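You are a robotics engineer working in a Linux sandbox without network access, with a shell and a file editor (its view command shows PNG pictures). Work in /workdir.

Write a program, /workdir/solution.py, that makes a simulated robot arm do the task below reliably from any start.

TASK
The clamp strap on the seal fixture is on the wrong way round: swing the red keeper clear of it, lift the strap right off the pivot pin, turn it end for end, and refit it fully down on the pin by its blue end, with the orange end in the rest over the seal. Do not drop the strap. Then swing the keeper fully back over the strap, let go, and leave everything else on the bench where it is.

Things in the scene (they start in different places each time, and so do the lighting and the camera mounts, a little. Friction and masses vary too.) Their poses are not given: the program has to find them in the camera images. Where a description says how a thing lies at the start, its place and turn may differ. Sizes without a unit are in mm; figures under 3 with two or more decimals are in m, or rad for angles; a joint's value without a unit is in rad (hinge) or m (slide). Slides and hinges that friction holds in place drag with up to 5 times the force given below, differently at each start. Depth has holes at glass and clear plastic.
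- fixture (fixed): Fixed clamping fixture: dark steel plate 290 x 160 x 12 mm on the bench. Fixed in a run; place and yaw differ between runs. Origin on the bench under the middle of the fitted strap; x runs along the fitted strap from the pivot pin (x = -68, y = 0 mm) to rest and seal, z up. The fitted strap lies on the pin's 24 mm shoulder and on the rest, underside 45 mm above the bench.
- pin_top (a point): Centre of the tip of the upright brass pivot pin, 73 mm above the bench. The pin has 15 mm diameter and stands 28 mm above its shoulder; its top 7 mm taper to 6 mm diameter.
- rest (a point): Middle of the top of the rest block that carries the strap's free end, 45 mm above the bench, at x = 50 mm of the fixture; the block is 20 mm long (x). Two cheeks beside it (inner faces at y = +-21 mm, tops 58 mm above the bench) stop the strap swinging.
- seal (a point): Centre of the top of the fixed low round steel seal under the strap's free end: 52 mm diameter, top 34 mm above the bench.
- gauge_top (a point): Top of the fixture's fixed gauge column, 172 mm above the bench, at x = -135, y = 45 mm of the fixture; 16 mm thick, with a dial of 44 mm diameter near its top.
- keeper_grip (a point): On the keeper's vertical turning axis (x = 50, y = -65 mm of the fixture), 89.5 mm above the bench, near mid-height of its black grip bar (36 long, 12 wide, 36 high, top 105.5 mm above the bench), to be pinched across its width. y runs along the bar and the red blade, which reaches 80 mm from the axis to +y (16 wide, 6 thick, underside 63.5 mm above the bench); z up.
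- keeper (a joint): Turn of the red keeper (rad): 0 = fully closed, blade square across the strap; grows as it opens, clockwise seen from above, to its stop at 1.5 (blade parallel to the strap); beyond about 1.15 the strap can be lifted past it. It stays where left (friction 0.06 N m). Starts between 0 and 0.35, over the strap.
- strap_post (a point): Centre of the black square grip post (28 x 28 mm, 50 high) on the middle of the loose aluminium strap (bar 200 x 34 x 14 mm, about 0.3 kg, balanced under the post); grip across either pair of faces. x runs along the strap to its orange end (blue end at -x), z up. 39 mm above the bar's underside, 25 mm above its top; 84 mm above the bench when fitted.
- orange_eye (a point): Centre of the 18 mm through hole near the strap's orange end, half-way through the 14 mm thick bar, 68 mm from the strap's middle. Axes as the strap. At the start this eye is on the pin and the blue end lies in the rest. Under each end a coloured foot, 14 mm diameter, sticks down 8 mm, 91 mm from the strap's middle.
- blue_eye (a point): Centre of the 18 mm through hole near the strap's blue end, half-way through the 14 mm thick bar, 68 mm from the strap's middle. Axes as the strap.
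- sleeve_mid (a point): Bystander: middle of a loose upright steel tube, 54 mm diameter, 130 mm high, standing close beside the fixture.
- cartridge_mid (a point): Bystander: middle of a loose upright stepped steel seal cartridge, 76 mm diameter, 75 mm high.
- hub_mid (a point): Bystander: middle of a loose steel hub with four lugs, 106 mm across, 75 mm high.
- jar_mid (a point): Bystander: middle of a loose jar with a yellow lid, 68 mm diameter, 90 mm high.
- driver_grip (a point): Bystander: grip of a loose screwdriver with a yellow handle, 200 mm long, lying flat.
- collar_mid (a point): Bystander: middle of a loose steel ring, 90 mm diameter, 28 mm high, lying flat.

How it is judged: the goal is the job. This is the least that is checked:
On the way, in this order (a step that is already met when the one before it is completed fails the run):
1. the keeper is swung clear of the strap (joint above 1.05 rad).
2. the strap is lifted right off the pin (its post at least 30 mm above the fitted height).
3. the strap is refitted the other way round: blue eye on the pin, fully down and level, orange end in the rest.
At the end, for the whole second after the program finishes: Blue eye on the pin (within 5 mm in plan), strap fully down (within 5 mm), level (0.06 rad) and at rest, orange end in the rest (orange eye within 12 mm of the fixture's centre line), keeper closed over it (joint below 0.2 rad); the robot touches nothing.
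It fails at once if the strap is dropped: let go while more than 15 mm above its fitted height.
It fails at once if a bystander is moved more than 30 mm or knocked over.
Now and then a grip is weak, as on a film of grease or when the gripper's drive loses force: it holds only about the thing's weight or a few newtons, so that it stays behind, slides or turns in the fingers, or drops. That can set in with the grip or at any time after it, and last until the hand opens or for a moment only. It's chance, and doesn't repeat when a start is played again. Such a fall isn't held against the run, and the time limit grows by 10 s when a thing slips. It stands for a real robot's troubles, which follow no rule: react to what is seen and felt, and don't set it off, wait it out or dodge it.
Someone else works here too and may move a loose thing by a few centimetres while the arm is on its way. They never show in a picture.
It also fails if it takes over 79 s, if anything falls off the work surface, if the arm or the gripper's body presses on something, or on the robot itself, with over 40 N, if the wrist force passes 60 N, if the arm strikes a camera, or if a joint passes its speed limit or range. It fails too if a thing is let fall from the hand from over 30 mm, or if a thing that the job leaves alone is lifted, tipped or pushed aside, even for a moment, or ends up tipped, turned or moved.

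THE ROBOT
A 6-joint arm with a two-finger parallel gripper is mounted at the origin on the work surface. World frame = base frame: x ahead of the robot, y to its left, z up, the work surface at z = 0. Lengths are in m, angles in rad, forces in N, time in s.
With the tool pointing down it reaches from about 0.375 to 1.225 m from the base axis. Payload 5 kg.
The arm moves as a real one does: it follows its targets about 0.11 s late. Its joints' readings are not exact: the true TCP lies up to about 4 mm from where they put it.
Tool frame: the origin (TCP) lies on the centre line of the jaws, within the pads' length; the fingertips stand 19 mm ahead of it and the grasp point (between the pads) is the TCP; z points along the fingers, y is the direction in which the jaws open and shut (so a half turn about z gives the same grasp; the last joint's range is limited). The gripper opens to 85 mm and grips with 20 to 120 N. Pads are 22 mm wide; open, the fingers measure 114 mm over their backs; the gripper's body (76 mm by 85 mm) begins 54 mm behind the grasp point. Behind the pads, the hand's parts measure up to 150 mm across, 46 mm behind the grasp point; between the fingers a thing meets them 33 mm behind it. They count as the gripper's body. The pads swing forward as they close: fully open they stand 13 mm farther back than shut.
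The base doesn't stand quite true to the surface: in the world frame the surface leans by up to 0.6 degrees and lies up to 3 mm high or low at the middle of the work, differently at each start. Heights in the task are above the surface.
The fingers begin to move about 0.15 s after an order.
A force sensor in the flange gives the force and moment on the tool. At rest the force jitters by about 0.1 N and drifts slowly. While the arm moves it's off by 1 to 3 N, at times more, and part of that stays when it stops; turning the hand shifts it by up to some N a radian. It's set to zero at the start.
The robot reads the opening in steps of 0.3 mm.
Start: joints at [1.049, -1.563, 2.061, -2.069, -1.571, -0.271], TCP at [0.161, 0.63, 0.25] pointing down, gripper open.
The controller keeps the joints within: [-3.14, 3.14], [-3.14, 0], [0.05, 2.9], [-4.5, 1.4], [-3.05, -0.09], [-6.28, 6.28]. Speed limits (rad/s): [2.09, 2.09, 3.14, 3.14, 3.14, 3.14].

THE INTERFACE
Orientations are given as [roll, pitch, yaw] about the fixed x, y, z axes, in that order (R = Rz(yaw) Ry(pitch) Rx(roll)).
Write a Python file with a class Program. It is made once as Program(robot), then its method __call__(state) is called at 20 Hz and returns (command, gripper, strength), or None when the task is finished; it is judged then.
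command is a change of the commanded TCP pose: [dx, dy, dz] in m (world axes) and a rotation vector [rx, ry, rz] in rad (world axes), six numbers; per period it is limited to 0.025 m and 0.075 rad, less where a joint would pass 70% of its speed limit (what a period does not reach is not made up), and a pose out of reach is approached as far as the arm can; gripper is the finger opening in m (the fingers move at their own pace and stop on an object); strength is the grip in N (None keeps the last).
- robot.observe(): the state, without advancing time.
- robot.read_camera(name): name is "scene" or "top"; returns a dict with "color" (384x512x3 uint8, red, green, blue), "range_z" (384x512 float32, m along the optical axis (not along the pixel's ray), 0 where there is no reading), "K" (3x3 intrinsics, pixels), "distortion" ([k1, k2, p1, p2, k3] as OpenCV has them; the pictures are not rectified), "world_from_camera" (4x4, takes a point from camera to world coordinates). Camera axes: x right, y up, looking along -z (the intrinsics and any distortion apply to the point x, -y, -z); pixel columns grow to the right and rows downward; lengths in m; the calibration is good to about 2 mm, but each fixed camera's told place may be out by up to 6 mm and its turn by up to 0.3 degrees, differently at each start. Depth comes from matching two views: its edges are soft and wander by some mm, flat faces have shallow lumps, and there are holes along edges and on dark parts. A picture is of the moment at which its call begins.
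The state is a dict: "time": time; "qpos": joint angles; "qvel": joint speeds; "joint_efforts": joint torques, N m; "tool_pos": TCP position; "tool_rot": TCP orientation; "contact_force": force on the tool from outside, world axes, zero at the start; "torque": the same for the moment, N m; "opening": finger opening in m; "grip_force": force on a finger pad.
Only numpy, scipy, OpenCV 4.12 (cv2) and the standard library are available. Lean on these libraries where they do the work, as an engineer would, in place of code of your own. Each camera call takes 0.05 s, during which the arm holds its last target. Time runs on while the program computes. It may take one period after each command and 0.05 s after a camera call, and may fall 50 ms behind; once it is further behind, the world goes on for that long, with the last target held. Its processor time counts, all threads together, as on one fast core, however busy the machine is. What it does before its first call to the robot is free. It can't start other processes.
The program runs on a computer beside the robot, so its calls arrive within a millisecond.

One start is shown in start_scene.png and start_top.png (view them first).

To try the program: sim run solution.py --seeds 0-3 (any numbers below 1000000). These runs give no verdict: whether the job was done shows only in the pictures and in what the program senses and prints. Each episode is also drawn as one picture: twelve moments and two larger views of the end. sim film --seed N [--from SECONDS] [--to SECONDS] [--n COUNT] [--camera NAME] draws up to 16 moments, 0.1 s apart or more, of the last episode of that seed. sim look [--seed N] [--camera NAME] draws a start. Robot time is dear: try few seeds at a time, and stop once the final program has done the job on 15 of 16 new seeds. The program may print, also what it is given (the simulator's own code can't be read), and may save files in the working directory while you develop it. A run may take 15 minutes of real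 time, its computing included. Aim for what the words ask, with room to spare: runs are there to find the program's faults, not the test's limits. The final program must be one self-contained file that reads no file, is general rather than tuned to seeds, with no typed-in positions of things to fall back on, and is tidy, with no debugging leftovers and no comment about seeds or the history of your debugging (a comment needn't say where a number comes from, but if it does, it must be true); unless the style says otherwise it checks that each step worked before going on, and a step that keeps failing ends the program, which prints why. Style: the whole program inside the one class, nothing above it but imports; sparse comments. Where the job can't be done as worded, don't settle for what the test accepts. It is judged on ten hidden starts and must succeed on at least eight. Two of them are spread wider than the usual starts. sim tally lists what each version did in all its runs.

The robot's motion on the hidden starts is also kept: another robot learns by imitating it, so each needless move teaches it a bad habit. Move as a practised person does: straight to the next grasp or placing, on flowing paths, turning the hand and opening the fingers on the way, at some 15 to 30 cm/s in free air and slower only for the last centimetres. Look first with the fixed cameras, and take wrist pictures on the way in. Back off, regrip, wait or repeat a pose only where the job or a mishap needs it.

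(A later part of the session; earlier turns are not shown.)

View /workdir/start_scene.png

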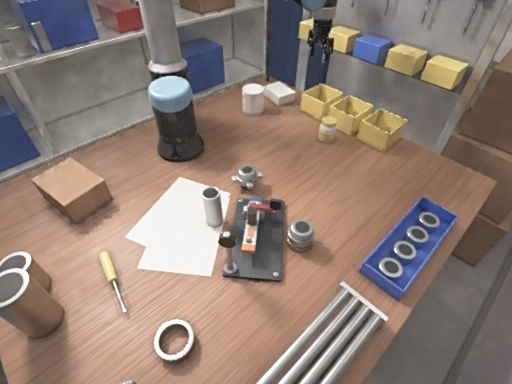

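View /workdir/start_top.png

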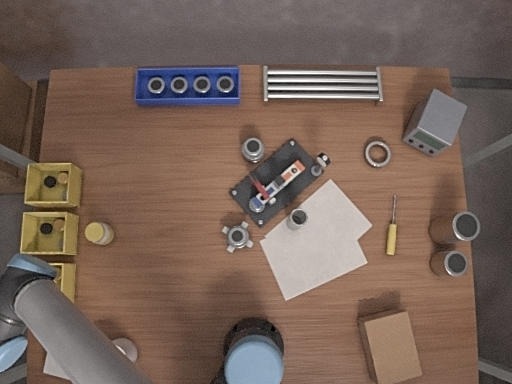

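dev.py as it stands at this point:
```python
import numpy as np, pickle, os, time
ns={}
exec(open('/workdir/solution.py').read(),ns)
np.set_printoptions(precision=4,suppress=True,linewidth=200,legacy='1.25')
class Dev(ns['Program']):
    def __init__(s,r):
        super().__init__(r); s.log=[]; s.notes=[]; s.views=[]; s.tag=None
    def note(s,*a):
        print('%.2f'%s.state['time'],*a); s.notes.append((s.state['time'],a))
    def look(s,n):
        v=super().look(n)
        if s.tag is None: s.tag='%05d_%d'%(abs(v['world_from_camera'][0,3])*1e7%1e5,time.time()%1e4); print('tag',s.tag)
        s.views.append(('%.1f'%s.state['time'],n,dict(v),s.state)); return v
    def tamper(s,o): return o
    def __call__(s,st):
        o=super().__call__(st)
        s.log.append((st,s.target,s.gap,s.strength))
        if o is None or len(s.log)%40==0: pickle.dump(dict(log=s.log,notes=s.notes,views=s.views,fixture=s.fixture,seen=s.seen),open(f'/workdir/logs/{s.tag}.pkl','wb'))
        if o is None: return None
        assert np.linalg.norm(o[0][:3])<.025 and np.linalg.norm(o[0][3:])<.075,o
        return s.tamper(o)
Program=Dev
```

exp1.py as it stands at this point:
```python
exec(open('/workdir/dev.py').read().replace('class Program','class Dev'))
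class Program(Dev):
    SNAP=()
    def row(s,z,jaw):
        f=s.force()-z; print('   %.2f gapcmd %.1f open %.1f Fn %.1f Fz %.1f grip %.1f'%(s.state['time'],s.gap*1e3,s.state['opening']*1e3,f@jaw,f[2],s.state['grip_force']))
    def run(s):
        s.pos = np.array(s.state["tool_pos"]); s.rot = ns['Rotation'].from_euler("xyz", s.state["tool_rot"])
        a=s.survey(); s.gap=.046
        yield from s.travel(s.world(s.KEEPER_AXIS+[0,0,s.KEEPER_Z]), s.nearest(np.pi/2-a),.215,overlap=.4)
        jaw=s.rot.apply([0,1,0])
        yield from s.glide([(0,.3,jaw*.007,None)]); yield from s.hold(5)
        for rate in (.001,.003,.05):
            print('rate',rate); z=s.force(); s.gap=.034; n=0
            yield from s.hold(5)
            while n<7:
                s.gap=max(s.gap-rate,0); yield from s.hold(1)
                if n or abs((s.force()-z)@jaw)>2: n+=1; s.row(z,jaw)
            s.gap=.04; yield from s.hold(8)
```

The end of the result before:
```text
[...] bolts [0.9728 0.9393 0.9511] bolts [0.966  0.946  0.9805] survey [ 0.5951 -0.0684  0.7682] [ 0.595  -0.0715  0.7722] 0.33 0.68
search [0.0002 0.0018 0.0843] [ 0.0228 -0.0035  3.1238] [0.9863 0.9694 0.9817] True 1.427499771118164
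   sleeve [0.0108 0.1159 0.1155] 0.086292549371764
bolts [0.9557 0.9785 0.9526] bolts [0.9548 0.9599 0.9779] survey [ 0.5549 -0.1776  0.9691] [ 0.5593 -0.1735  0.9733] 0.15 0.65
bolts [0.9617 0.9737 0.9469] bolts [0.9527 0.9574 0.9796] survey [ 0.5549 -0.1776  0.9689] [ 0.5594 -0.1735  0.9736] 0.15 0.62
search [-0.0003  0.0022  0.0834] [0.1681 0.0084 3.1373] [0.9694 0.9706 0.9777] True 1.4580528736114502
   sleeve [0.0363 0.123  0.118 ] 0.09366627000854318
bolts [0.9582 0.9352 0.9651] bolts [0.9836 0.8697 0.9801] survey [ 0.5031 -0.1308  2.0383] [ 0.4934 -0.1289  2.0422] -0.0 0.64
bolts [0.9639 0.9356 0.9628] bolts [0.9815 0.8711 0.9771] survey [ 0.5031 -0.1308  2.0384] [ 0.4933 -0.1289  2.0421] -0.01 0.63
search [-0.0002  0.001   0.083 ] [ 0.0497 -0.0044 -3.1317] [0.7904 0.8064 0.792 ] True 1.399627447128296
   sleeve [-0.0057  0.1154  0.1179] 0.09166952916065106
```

```bash
cd /workdir; cat > slip.py <<'E'
exec(open('/workdir/dev.py').read())
import json
class Program(Dev):
    t0=None;n=0
    def tamper(s,o):
        if s.t0 is None and s.strength==32:
            s.t0=s.state['time']; plan=json.load(open('/workdir/plan.json'))
            k=len(os.listdir('/workdir/claims'))
            while True:
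                try: os.mkdir(f'/workdir/claims/{k}'); break
                except FileExistsError: k+=1
            s.plan=plan[k%len(plan)]; print('PLAN',s.plan)
        if s.t0 is not None and s.state['time']>=s.t0+s.plan[0] and s.n<s.plan[1]:
            s.n+=1; return o[0],s.plan[2],o[2]
        return o
E
mkdir -p claims; echo '[[0.1,6,0.031],[1.2,6,0.031],[1.8,6,0.031],[2.4,6,0.031]]' > plan.json
sim run dev.py --seeds 6-9 | grep -v -e bolts -e survey -e drawn; sim run slip.py --seeds 0-3 | grep -v -e bolts -e survey
```

```text
seed 6: ran (18.32 s, 0.17 s of it while the program computed)
  peaks (forces smoothed over 0.04 s; joint_speed as a share of its limit): {'wrist_N': 21.08, 'joint_speed': 0.45}
  printed:
    tag 00818_7815
    10.78 grasp (array([ 0.0003, -0.    , -0.0009]), array([0.0001, 0.0095, 0.    ])) 0.0015869007694818207 0.6402157 [0.6264]
    12.53 seated 0.00040038132973017003 9.161620850468436
    Done: strap refitted, keeper closed.
seed 7: ran (18.24 s, 0.14 s of it while the program computed)
  peaks (forces smoothed over 0.04 s; joint_speed as a share of its limit): {'wrist_N': 16.18, 'joint_speed': 0.45}
  printed:
    tag 49622_7816
    10.64 grasp (array([ 0.003 , -0.    , -0.0008]), array([-0.0001, -0.0127, -0.    ])) 0.003799915849909426 0.6139778 [0.5716]
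    12.44 seated 5.618975633042574e-05 17.422241619414397
    Done: strap refitted, keeper closed.
seed 8: ran (17.49 s, 0.14 s of it while the program computed)
  peaks (forces smoothed over 0.04 s; joint_speed as a share of its limit): {'wrist_N': 18.39, 'joint_speed': 0.45}
  printed:
    tag 03324_7816
    9.94 grasp (array([ 0.0023, -0.    ,  0.0013]), array([-0.0002, -0.0287, -0.    ])) 0.004562714151144721 0.4446948 [0.4039]
    11.69 seated 0.0004099312741799733 9.329467086462632
    Done: strap refitted, keeper closed.
seed 9: ran (18.72 s, 0.12 s of it while the program computed)
  peaks (forces smoothed over 0.04 s; joint_speed as a share of its limit): {'wrist_N': 6.11, 'joint_speed': 0.45}
  printed:
    tag 28851_7816
    11.18 grasp (array([ 0.0007, -0.    ,  0.001 ]), array([0.    , 0.0004, 0.    ])) 0.0012196699493402367 0.58854204 [0.5507]
    12.93 seated 0.00036230811685082555 10.045349398687177
    Done: strap refitted, keeper closed.
4 run
seed 0: ran (15.58 s, 0.53 s of it while the program computed)
  peaks (forces smoothed over 0.04 s; joint_speed as a share of its limit): {'wrist_N': 8.62, 'joint_speed': 0.45}
  printed:
    tag 17228_7877
    PLAN [2.4, 6, 0.031]
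    The strap is not in the hand; looking for it.
    11.03 glance [((array([ 0.0075,  0.0059, -0.019 ]), array([-0.    ,  0.1146, -0.0028])), 0.18460973), ((array([ 0.0008,  0.0012, -0.0143]), array([-0.0827, -0.    , -3.1306])), 0.14416729)]
    13.83 search [-0.0479  0.0265  0.0217] [-1.7479  0.0021  0.632 ] [0.97167104, 0.97069526, 0.96899396]
    13.83 choose -0.014956227627356655 [1.5707963267948966, -0.6] [(-15, 1.5707963267948966, -0.6)]
    Stopped: the strap lies where the hand cannot get at its post
seed 1: ran (20.02 s, 0.17 s of it while the program computed)
  peaks (forces smoothed over 0.04 s; joint_speed as a share of its limit): {'wrist_N': 22.75, 'joint_speed': 0.45}
  printed:
    tag 44607_7877
    PLAN [0.1, 6, 0.031]
    The strap is not in the hand; looking for it.
    8.17 glance [((array([ 0.0004,  0.0005, -0.0002]), array([-0.    ,  0.035 , -0.0057])), 0.57703775), ((array([ 0.0005,  0.0004, -0.0003]), array([0.0506, 0.    , 3.1364])), 0.8425079)]
    12.67 grasp (array([ 0.001 , -0.    , -0.0043]), array([0.0001, 0.0182, 0.    ])) 0.00558606674358151 0.5229898 [0.4323]
    14.27 seated 0.0025161381674528942 15.239075323197834
    Done: strap refitted, keeper closed.
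seed 2: ran (30.18 s, 0.78 s of it while the program computed)
  peaks (forces smoothed over 0.04 s; joint_speed as a share of its limit): {'wrist_N': 46.98, 'joint_speed': 0.46}
  printed:
    tag 32034_7877
    PLAN [1.8, 6, 0.031]
    The strap is not in the hand; looking for it.
    10.76 glance [((array([-0.    ,  0.0006, -0.0256]), array([ 0.    , -0.1474, -0.015 ])), 0.1798883), ((array([ 0.0003, -0.0031, -0.0154]), array([0.0905, 0.    , 3.1059])), 0.08884478)]
    13.61 search [ 0.0092 -0.0066  0.0536] [ 0.0618 -0.0556 -1.4616] [1.0248141, 1.0218922, 1.0178611]
    13.61 choose 0.0010731361982295115 [1.5707963267948966, 0.0] [(-1, 0, -0.6), (-1, 0, -0.45), (-1, 0, -0.3), (-1, 0, -0.15), (-1, 0, 0.0), (-1, 0, 0.15), (-1, 0, 0.3), (0, 0, 0.45), (-7, 0, 0.6), (-1, 1.5707963267948966, -0.6), (-1, 1.5707963267948966, -0.45), (-1, 1.5707963267948966, -0.3), (0, 1.5707963267948966, -0.15), (1, 1.5707963267948966, 0.0), (-1, 1.5707963267948966, 0.15), (-4, 1.5707963267948966, 0.3), (-6, 1.5707963267948966, 0.45), (-6, 1.5707963267948966, 0.6)]
    20.78 grasp (array([ 0.    ,  0.0021, -0.0018]), array([-0.0792,  0.0006,  0.    ])) 0.0017212675434351283 0.8242148 [0.7486]
    The strap sits 2 mm off in the hand; correcting.
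    22.98 seated -0.00040552846675347457 11.40478868866225
    24.13 glance [((array([ 0.0008, -0.0006, -0.0007]), array([ 0.    , -0.0018, -0.0086])), 1.1161942), ((array([ 0.0003, -0.0004, -0.0007]), array([0.0119, 0.    , 3.1381])), 0.67718065)]
    Done: strap refitted, keeper closed.
seed 3: ran (14.46 s, 0.51 s of it while the program computed)
  peaks (forces smoothed over 0.04 s; joint_speed as a share of its limit): {'wrist_N': 22.81, 'joint_speed': 0.45}
  printed:
    tag 59000_7876
    PLAN [1.2, 6, 0.031]
    The strap is not in the hand; looking for it.
    9.98 glance [((array([ 0.0032,  0.0047, -0.0189]), array([ 0.    ,  0.0298, -0.0407])), 0.29417926), ((array([ 0.0026,  0.0006, -0.0152]), array([0.0526, 0.    , 3.1401])), 0.19631721)]
    12.73 search [-0.0457  0.022   0.0243] [ 1.5717  0.0003 -2.2976] [0.9679403, 0.9642481, 0.95718634]
    12.73 choose -0.02202440621120698 [1.5707963267948966, 0.45000000000000007] [(-22, 1.5707963267948966, 0.45), (-24, 1.5707963267948966, 0.6)]
    Stopped: the strap lies where the hand cannot get at its post
seed 0 drawn, picture: /workdir/pics/film_27_0.png
seed 1 drawn, picture: /workdir/pics/film_27_1.png
seed 2 drawn, picture: /workdir/pics/film_27_2.png
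seed 3 drawn, picture: /workdir/pics/film_27_3.png
4 run
```

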